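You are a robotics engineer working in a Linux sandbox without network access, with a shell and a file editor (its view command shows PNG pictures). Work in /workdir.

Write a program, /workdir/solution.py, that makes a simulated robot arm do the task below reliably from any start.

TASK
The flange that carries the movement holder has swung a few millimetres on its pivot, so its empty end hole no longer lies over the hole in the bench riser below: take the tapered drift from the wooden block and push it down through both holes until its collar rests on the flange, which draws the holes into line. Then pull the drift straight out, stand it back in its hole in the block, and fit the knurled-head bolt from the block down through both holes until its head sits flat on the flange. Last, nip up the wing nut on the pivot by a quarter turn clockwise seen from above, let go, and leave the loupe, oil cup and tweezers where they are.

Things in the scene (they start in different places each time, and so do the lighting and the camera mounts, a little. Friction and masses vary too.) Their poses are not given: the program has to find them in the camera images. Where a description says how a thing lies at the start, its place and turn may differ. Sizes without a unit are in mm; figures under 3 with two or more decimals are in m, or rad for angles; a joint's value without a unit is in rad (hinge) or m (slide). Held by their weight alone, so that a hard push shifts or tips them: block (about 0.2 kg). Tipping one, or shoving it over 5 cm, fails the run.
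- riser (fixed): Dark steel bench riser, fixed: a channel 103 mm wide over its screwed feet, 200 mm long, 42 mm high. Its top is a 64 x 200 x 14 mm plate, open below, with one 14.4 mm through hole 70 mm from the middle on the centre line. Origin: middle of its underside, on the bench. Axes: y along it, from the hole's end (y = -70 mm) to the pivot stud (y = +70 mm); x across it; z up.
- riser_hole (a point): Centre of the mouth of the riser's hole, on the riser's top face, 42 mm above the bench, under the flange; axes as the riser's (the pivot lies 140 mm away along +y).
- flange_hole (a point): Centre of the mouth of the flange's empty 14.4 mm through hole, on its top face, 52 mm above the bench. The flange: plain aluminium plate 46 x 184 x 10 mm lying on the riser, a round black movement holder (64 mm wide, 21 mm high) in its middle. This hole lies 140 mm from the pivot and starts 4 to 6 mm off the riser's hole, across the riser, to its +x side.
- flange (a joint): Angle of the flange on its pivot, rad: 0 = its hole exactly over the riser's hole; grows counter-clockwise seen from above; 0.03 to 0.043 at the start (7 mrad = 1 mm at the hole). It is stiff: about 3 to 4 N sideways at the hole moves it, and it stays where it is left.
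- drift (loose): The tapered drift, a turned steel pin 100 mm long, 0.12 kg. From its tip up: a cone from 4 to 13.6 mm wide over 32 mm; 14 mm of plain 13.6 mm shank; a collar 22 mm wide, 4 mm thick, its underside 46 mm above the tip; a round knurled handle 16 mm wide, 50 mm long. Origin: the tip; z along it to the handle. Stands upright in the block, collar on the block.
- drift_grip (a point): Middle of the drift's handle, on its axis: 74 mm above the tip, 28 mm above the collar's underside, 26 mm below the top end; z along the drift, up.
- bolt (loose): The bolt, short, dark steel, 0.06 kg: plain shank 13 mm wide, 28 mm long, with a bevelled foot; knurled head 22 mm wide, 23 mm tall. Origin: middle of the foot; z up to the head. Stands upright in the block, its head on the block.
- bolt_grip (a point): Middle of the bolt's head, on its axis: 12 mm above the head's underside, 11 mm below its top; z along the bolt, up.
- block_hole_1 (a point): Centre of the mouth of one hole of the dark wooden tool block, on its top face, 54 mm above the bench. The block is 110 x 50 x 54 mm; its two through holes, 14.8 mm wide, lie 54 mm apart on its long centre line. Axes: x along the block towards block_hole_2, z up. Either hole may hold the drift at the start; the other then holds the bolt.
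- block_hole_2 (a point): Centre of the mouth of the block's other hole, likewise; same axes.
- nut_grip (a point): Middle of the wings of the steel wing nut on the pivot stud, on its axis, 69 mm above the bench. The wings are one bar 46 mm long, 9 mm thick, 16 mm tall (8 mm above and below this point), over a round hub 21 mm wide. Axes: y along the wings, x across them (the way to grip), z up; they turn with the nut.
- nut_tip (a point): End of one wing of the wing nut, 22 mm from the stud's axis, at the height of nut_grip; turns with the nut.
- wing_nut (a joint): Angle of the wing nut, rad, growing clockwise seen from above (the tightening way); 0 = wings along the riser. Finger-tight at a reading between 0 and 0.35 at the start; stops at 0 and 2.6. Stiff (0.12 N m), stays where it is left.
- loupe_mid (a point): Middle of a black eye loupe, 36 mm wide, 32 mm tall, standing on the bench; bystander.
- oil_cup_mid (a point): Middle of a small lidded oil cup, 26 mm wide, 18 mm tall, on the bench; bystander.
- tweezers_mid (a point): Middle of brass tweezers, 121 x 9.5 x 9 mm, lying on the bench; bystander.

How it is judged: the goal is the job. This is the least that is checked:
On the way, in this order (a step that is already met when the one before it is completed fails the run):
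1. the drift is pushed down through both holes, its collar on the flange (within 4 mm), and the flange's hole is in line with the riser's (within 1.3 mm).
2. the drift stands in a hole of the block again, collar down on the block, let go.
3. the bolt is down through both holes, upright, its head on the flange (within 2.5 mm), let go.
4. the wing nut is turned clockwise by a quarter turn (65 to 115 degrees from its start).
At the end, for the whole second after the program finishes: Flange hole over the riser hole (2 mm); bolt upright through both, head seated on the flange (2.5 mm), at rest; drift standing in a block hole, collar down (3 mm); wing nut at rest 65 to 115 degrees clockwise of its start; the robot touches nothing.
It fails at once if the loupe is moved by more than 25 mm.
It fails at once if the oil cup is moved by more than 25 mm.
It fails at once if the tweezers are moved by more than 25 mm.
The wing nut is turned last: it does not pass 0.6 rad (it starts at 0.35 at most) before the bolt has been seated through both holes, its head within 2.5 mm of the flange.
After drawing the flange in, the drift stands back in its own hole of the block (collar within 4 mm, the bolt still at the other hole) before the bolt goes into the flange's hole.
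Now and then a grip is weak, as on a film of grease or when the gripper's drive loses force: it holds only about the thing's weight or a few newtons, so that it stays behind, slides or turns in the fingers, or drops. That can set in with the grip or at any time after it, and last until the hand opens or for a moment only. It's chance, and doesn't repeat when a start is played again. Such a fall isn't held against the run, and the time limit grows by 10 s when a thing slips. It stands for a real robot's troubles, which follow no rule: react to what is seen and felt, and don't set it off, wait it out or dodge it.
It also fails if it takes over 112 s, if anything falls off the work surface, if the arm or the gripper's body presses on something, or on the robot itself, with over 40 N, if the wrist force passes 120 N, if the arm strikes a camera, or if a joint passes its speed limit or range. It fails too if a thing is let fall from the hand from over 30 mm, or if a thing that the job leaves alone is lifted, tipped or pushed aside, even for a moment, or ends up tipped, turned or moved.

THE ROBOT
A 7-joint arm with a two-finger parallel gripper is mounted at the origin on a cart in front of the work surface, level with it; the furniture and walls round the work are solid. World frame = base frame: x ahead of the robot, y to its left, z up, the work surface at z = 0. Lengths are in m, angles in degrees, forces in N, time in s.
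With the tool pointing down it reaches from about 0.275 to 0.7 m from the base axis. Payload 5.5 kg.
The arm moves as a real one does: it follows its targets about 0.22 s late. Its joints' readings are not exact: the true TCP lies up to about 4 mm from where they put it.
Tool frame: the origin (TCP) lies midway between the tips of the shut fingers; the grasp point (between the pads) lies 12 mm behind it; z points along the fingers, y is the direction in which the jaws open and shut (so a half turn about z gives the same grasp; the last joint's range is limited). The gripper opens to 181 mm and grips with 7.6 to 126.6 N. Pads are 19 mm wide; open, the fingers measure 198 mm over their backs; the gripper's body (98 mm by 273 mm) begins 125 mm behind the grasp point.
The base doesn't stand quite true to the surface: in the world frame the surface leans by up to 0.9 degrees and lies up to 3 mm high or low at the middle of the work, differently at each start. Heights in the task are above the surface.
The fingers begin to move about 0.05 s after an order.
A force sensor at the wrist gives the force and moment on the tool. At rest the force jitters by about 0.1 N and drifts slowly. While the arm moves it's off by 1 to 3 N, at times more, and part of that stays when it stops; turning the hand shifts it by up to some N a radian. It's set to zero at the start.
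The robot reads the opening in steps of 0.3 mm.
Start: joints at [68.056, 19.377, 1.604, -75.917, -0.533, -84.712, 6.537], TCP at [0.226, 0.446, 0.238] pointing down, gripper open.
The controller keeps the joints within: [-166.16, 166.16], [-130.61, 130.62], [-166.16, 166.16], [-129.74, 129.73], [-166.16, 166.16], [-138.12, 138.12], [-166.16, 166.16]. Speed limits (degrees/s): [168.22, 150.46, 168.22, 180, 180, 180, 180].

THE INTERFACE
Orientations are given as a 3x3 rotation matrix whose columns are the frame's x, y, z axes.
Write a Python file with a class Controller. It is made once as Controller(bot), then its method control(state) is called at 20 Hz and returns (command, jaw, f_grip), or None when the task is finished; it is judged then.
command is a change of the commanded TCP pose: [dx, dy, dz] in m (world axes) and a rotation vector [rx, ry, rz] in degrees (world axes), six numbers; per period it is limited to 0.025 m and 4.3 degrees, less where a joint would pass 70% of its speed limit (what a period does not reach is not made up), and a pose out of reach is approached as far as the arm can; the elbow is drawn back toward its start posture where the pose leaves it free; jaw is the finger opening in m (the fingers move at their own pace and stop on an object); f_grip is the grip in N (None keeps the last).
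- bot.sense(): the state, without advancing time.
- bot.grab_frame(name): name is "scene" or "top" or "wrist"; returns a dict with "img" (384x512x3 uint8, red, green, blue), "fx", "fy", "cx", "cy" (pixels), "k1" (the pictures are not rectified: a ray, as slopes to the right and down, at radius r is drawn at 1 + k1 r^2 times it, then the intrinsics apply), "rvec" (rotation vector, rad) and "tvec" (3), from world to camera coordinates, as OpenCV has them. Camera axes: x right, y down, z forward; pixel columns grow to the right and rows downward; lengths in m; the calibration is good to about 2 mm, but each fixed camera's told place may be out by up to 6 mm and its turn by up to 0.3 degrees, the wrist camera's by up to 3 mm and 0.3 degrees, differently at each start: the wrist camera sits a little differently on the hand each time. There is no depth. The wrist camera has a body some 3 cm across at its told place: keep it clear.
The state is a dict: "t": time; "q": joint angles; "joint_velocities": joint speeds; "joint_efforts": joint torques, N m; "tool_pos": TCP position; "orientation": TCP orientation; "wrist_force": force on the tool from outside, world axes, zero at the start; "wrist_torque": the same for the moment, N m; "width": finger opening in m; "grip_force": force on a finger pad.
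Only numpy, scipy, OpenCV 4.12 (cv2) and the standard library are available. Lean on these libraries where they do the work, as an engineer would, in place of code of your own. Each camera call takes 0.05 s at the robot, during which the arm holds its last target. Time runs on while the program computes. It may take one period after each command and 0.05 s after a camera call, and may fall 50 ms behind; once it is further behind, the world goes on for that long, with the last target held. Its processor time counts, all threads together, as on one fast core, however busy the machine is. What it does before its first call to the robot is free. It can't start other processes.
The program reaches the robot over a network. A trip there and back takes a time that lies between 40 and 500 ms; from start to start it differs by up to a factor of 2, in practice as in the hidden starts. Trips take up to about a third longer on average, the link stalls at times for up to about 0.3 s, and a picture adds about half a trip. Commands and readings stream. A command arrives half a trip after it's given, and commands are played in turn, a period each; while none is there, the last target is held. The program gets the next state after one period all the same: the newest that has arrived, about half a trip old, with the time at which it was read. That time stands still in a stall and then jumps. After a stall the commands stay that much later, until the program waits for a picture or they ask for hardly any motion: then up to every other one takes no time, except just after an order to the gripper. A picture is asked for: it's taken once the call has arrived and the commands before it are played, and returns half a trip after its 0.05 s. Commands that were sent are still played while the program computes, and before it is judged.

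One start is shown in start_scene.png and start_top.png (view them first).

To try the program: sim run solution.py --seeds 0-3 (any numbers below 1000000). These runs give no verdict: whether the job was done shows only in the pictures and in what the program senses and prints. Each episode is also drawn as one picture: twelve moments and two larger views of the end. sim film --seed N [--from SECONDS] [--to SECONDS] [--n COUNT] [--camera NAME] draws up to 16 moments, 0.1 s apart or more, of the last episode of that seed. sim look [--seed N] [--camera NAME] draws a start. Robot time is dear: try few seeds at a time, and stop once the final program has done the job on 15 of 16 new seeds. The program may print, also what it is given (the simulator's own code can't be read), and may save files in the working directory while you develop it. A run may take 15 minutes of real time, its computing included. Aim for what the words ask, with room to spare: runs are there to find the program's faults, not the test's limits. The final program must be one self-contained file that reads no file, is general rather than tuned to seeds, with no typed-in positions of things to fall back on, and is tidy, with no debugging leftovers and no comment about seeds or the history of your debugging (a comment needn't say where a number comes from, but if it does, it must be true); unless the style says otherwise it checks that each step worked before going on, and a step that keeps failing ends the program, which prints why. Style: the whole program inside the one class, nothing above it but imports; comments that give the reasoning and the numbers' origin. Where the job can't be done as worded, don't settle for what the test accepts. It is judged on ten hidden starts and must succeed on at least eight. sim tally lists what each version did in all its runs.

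View /workdir/start_scene.png

View /workdir/start_top.png

```bash
cd /workdir; ls -la; sim --help; sim run --help; sim look --help; sim film --help; nproc; python3 -c "import cv2,scipy,numpy;print(cv2.__version__,scipy.__version__,numpy.__version__)"
```

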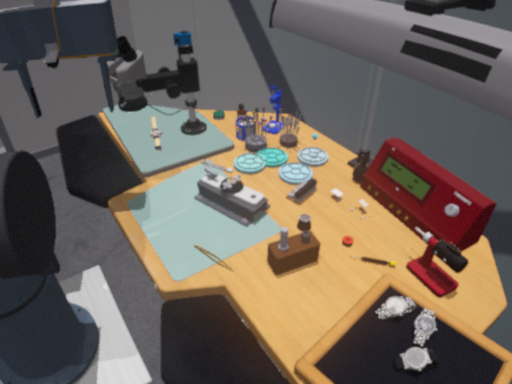

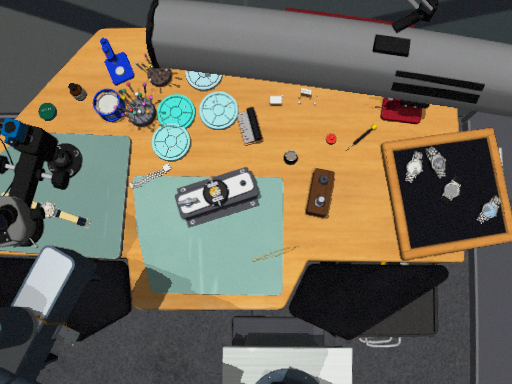

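```text
total 624
drwxr-xr-x  3 agent agent   4096 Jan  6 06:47 .
drwxr-xr-x 23 root  root    4096 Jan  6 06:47 ..
drwxr-xr-x  2 agent agent   4096 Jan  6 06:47 pics
-rw-r--r--  1 agent agent 288746 Jan  1  1970 start_scene.png
-rw-r--r--  1 agent agent 334703 Jan  1  1970 start_top.png
usage: sim [-h] {run,look,film,tally} ...

positional arguments:
  {run,look,film,tally}

options:
  -h, --help            show this help message and exit
usage: sim run [-h] [--seeds SEEDS] [--film] program

positional arguments:
  program

options:
  -h, --help     show this help message and exit
  --seeds SEEDS
  --film
usage: sim look [-h] [--seed SEED] [--camera CAMERA]

options:
  -h, --help       show this help message and exit
  --seed SEED
  --camera CAMERA
usage: sim film [-h] [--seed SEED] [--from START] [--to STOP] [--n N]
                [--camera CAMERA]

options:
  -h, --help       show this help message and exit
  --seed SEED
  --from START
  --to STOP
  --n N
  --camera CAMERA
4
4.12.0 1.16.1 2.3.5
```

```bash
cd /workdir; for s in 1 2 3 4 5 6; do sim look --seed $s --camera top; done; sim look --seed 1 --camera wrist; sim look --seed 1; ls pics; sim tally
```

```text
picture: /workdir/pics/look_1.png
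picture: /workdir/pics/look_2.png
picture: /workdir/pics/look_3.png
picture: /workdir/pics/look_4.png
picture: /workdir/pics/look_5.png
picture: /workdir/pics/look_6.png
picture: /workdir/pics/look_7.png
picture: /workdir/pics/look_8.png
look_1.png
look_2.png
look_3.png
look_4.png
look_5.png
look_6.png
look_7.png
look_8.png
no runs yet
```

```bash
cd /workdir; python3 -c "
import cv2,numpy as np
im=[cv2.imread(f'pics/look_{i}.png') for i in range(1,9)]
print([i.shape for i in im])
im=[cv2.resize(i,(512,384)) for i in im]
cv2.imwrite('m.png',np.vstack([np.hstack(im[0:3]),np.hstack(im[3:6]),np.hstack(im[6:8]+[im[0]*0])]))"
```

View /workdir/m.png

```text
[(384, 512, 3), (384, 512, 3), (384, 512, 3), (384, 512, 3), (384, 512, 3), (384, 512, 3), (384, 512, 3), (384, 512, 3)]
```

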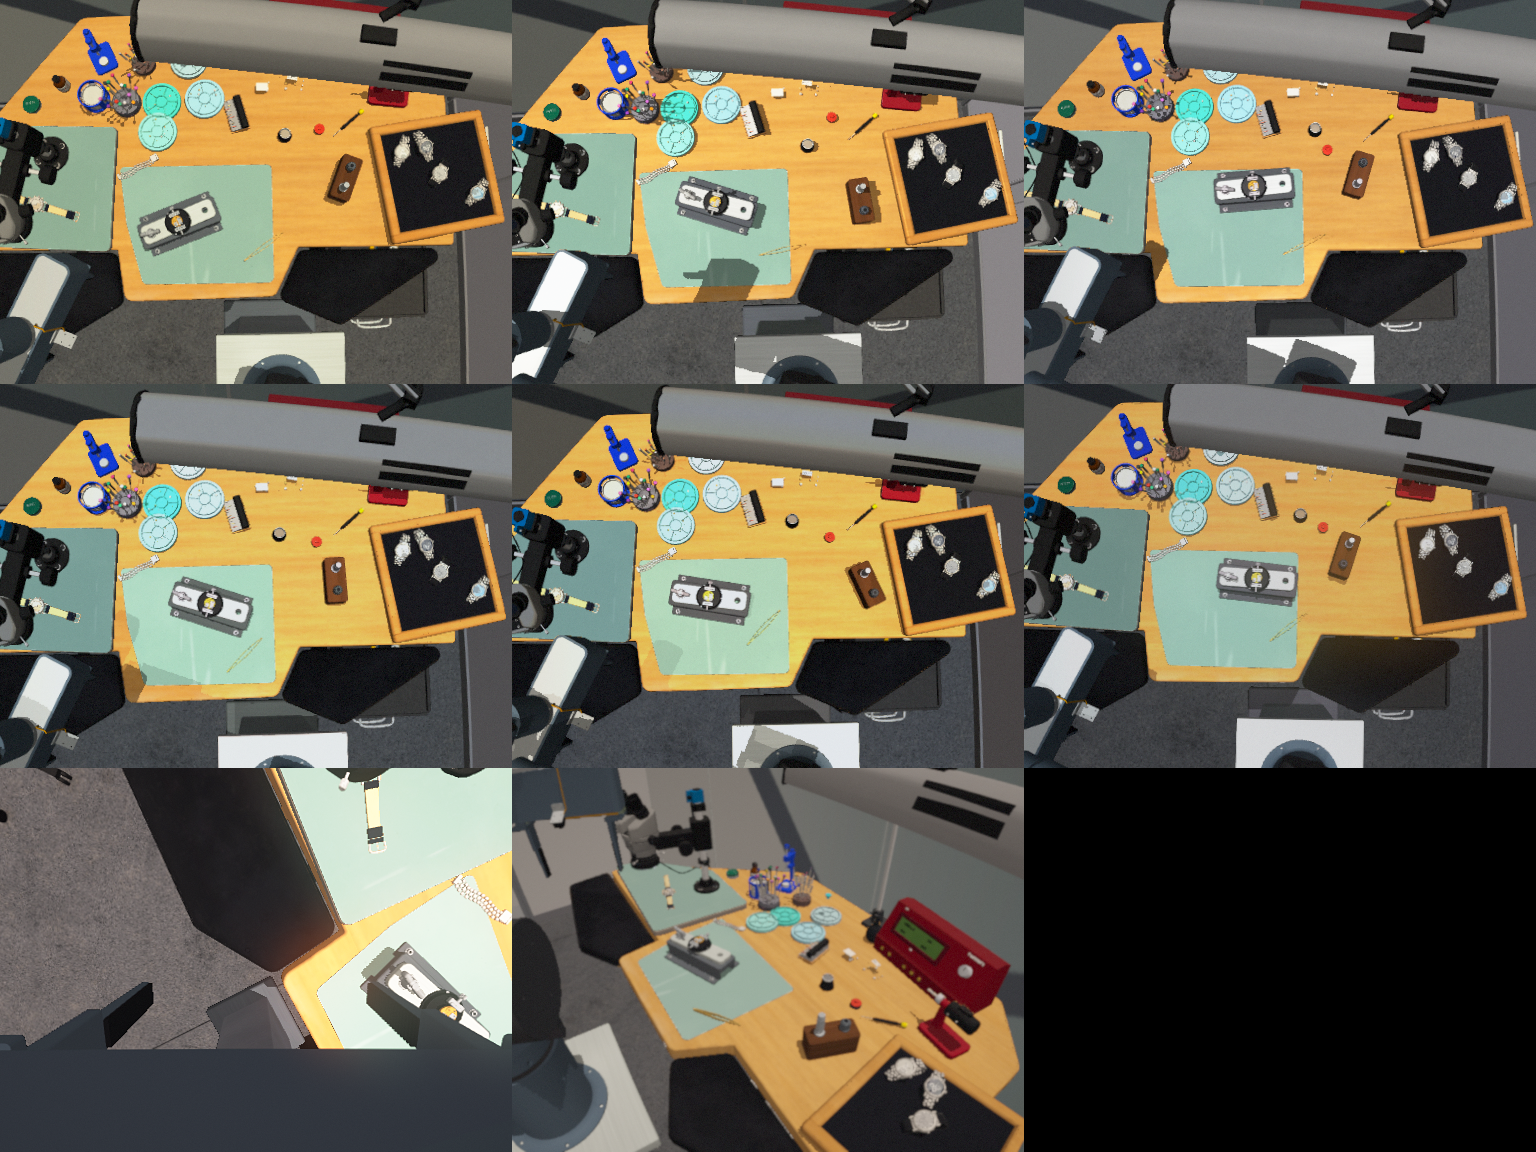

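```bash
cd /workdir; mkdir -p d; cat > probe.py <<'E'
import numpy as np, cv2, pickle, time
class Controller:
    def __init__(s,bot):
        s.bot=bot; s.n=0
    def control(s,st):
        if s.n==0:
            print(st)
            out={}
            for c in ('top','scene','wrist'):
                f=s.bot.grab_frame(c); out[c]=f
                R=cv2.Rodrigues(np.array(f['rvec']))[0]
                print(c,{k:v for k,v in f.items() if k!='img'},'pos',-R.T@f['tvec'],'\n',R.T, s.bot.sense()['t'])
                if c=='wrist':
                    O=np.array(st['orientation']); print('in tool',O.T@(-R.T@f['tvec']-st['tool_pos']),O.T@R.T)
            out['st']=st
            pickle.dump(out,open(f'/workdir/d/p0_{int(time.time()*1000)%100000000}.pkl','wb'))
        s.n+=1
        print(st['t'])
        if s.n>5: return None
        return [0]*6,0.08,None
E
sim run probe.py --seeds 1; ls d
```

```text
seed 1: ran (2.91 s)
  peaks (forces smoothed over 0.04 s; joint_speed as a share of its limit): {'wrist_N': 0.03, 'joint_speed': 0.0}
  printed:
    {'t': 0.0, 'q': array([ 68.05643965,  19.40484159,   1.60948245, -75.9481354 ,
            -0.52704779, -84.71178469,   6.53729585]), 'joint_velocities': array([-0.10408913, -0.00557604,  0.13266185,  0.08081608,  0.08109241,
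            0.12166714,  0.05054971]), 'joint_efforts': array([-7.48161318e-01, -5.49447965e+01, -3.62660287e+00,  3.46815979e+01,
           -2.45596464e+00,  4.92793805e-02,  1.48453548e-02]), 'tool_pos': array([0.22616733, 0.44560279, 0.23804669]), 'orientation': array([[ 4.52646875e-01,  8.91689713e-01, -5.11355289e-04],
           [ 8.91689281e-01, -4.52647161e-01, -8.79589489e-04],
           [-1.01578442e-03, -5.78265963e-05, -9.99999482e-01]]), 'wrist_force': array([0., 0., 0.]), 'wrist_torque': array([ 0.00268134, -0.00613479,  0.00181504]), 'grip_force': 0.0, 'width': 0.180942}
    top {'fx': 554.4397185619106, 'fy': 554.4397185619106, 'cx': 254.96214685905412, 'cy': 192.33889177554326, 'k1': -0.17691521968009916, 'rvec': array([ 2.15319363, -2.19419964,  0.1146144 ]), 'tvec': array([0.0718138 , 0.49279951, 1.33575782])} pos [0.35997129 0.07264173 1.37746194] 
     [[-0.01913935 -0.99494272  0.09860355]
     [-0.99980119  0.01849413 -0.00745353]
     [ 0.00559224 -0.09872661 -0.99509888]] 0.275
    scene {'fx': 369.32992234169285, 'fy': 369.32992234169285, 'cx': 254.2036548133795, 'cy': 191.01215666166323, 'k1': -0.12179063209293389, 'rvec': array([ 2.18260521, -0.65735098,  0.29226841]), 'tvec': array([-0.40366581,  0.28505333,  0.66179904])} pos [ 0.16517127 -0.49964014  0.63659849] 
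     [[ 0.83685472 -0.35728585  0.41475414]
     [-0.54728071 -0.52864592  0.64885847]
     [-0.01256986 -0.76998722 -0.63793549]] 0.725
    wrist {'fx': 300.05978009242983, 'fy': 300.05978009242983, 'cx': 256.36336725015684, 'cy': 194.3906670220173, 'k1': 0.019457145169227388, 'rvec': array([-2.84463419,  0.67946473,  0.07486624]), 'tvec': array([0.00452666, 0.45931393, 0.59640367])} pos [0.2574941  0.51898089 0.48066906] 
     [[ 8.92081486e-01 -4.40906201e-01 -9.89562738e-02]
     [-4.51874185e-01 -8.70143227e-01 -1.96622697e-01]
     [ 5.86035016e-04  2.20119254e-01 -9.75472793e-01]] 1.0833
    in tool [ 0.07936397 -0.00529466 -0.24270281] [[ 8.65934911e-04 -9.75695797e-01 -2.19127730e-01]
     [ 9.99999417e-01  7.03608344e-04  8.18822441e-04]
     [-6.44741515e-04 -2.19128311e-01  9.75695838e-01]]
    0.0
    1.1667
    1.2167
    1.25
    1.3167
    1.3583
seed 1 drawn, picture: /workdir/pics/film_1_1.png
1 run
p0_18119437.pkl
```

```bash
cd /workdir; cat > lib.py <<'E'
import numpy as np, cv2, pickle, glob
def cam(f):
    R=cv2.Rodrigues(np.array(f['rvec'],float))[0]; return R,-R.T@np.array(f['tvec'])
def proj(f,P):
    R,c=cam(f); X=(np.asarray(P)-c)@R.T; u=X[...,:2]/X[...,2:]
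    u=u*(1+f['k1']*(u**2).sum(-1,keepdims=True))
    return u*[f['fx'],f['fy']]+[f['cx'],f['cy']]
def ray(f,p):
    d=(np.array(p,float)-[f['cx'],f['cy']])/[f['fx'],f['fy']];u=d
    for _ in range(10):u=d/(1+f['k1']*(u@u))
    R,c=cam(f);v=R.T@np.r_[u,1];return c,v/np.linalg.norm(v)
def tri(rs):
    A=sum(np.eye(3)-np.outer(v,v) for c,v in rs);b=sum((np.eye(3)-np.outer(v,v))@c for c,v in rs);return np.linalg.solve(A,b)
def onz(f,p,z):
    c,v=ray(f,p);return c+v*(z-c[2])/v[2]
E
python3 -c "
from lib import *
o=pickle.load(open(glob.glob('d/p0*')[0],'rb'))
t,s=o['top'],o['scene']
print(tri([ray(t,(378,35)),ray(s,(445,50))]))
print('lamp end',tri([ray(t,(135,30)),ray(s,(275,10))]))
print('slots',tri([ray(t,(380,77)),ray(s,(402,47))]))
print('micro',tri([ray(t,(12,125)),ray(s,(184,22))]))
for p in [(180,220),(345,178),(284,134),(318,129),(120,280),(375,180)]:print(p,onz(t,p,0.03))
cv2.imwrite('m.png',np.hstack([cv2.resize(t['img'][100:290,110:400,::-1],None,fx=4,fy=4,interpolation=cv2.INTER_CUBIC)]))
cv2.imwrite('m2.png',cv2.resize(s['img'][:,:,::-1],None,fx=2,fy=2,interpolation=cv2.INTER_CUBIC))
"
```

View /workdir/m.png

View /workdir/pics/film_1_1.png

```text
[ 0.73978911 -0.16977288  0.44183945]
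lamp end [0.7495318  0.28529175 0.41646487]
slots [ 0.65012378 -0.15722701  0.45876462]
micro [0.59925745 0.53585275 0.35708596]
(180, 220) [0.42914649 0.24652889 0.03      ]
(345, 178) [ 0.52484904 -0.1598358   0.03      ]
(284, 134) [ 0.6372213  -0.01208338  0.03      ]
(318, 129) [ 0.64862849 -0.09700899  0.03      ]
(120, 280) [0.28486174 0.39567114 0.03      ]
(375, 180) [ 0.5186194  -0.23470311  0.03      ]
```

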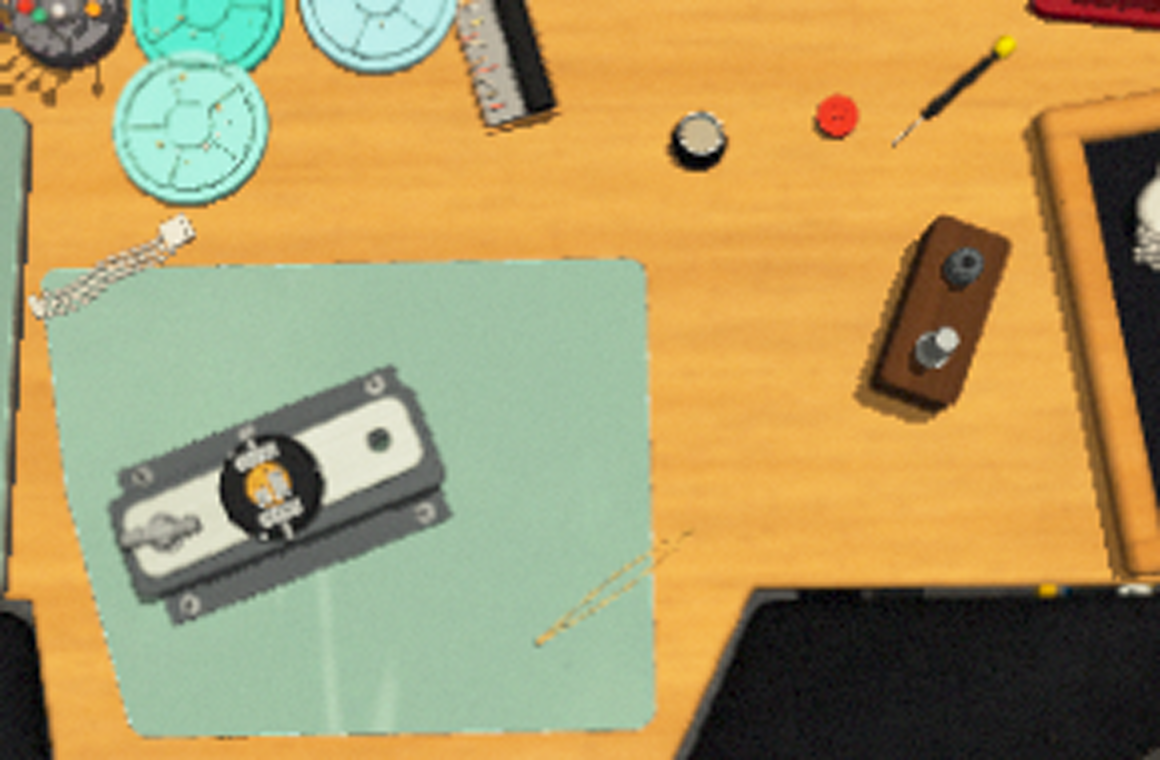

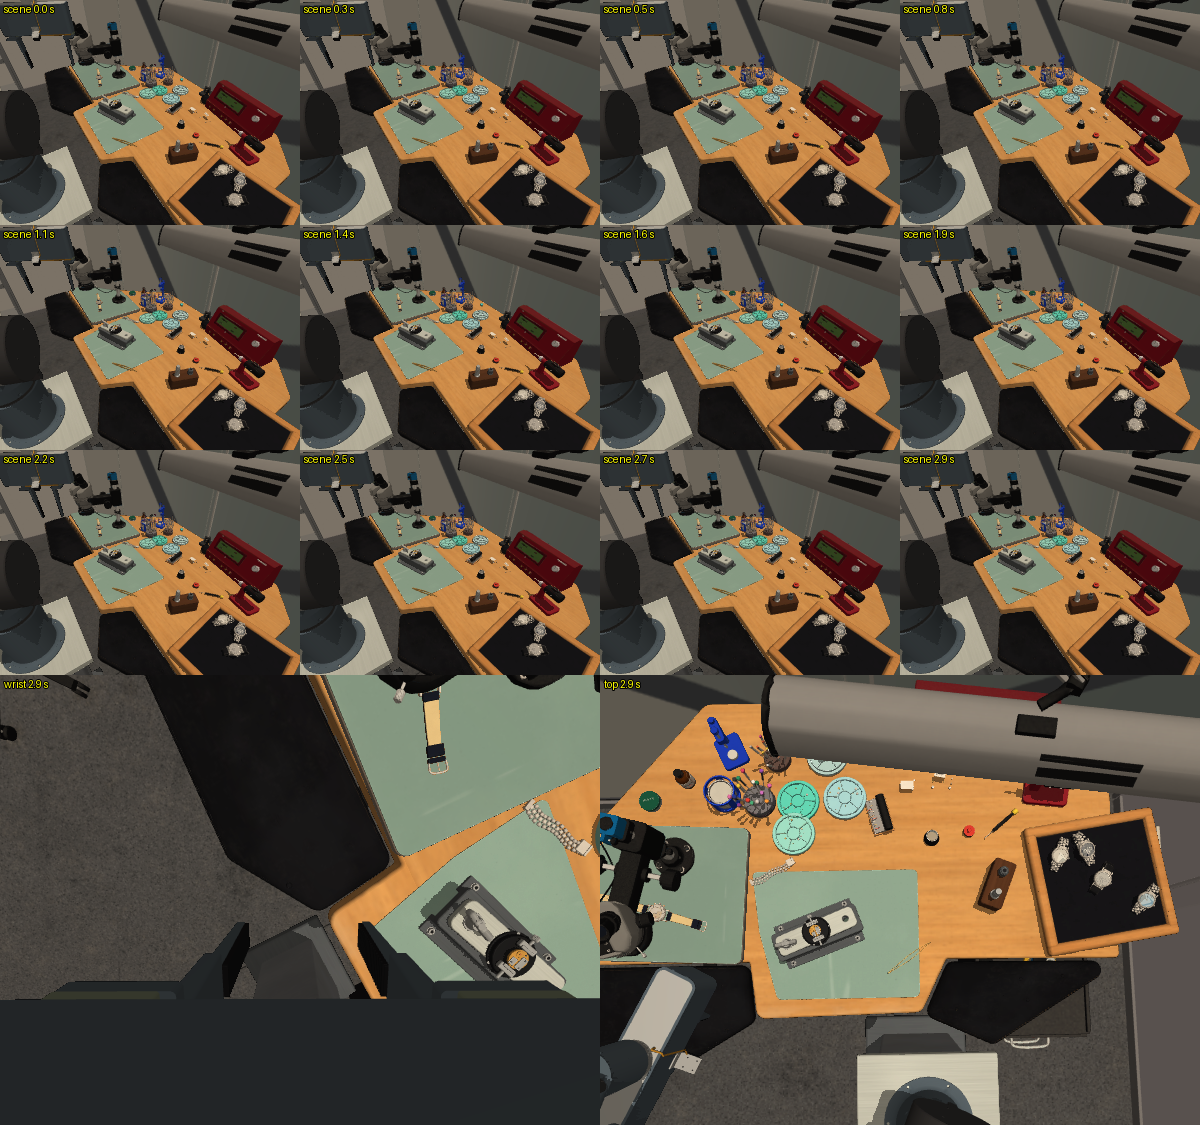

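```bash
cd /workdir; python3 -c "
from lib import *
o=pickle.load(open(glob.glob('d/p0*')[0],'rb'))
t,s=o['top'],o['scene']
for p in [(140,61),(250,72),(370,85),(440,92)]:print(p,[onz(t,p,z).round(3) for z in (0.36,0.4,0.44)])
for p in [(280,22),(350,51),(420,80),(500,110)]:
  c,v=ray(s,p);print(p,[(c+v*(x-c[0])/v[0]).round(3) for x in (0.62,0.66,0.70,0.75)])
"
```

View /workdir/m2.png

```text
(140, 61) [array([0.719, 0.281, 0.36 ]), array([0.704, 0.273, 0.4  ]), array([0.69 , 0.265, 0.44 ])]
(250, 72) [array([0.691, 0.07 , 0.36 ]), array([0.678, 0.07 , 0.4  ]), array([0.665, 0.07 , 0.44 ])]
(370, 85) [array([ 0.663, -0.159,  0.36 ]), array([ 0.651, -0.15 ,  0.4  ]), array([ 0.639, -0.141,  0.44 ])]
(440, 92) [array([ 0.649, -0.297,  0.36 ]), array([ 0.638, -0.282,  0.4  ]), array([ 0.626, -0.268,  0.44 ])]
(280, 22) [array([0.62 , 0.107, 0.441]), array([0.66 , 0.161, 0.424]), array([0.7  , 0.214, 0.407]), array([0.75 , 0.281, 0.385])]
(350, 51) [array([ 0.62 , -0.085,  0.437]), array([ 0.66 , -0.048,  0.419]), array([ 0.7  , -0.012,  0.402]), array([0.75 , 0.034, 0.38 ])]
(420, 80) [array([ 0.62 , -0.223,  0.437]), array([ 0.66 , -0.198,  0.419]), array([ 0.7  , -0.174,  0.402]), array([ 0.75 , -0.143,  0.38 ])]
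(500, 110) [array([ 0.62 , -0.341,  0.444]), array([ 0.66 , -0.327,  0.427]), array([ 0.7  , -0.313,  0.41 ]), array([ 0.75 , -0.296,  0.388])]
```

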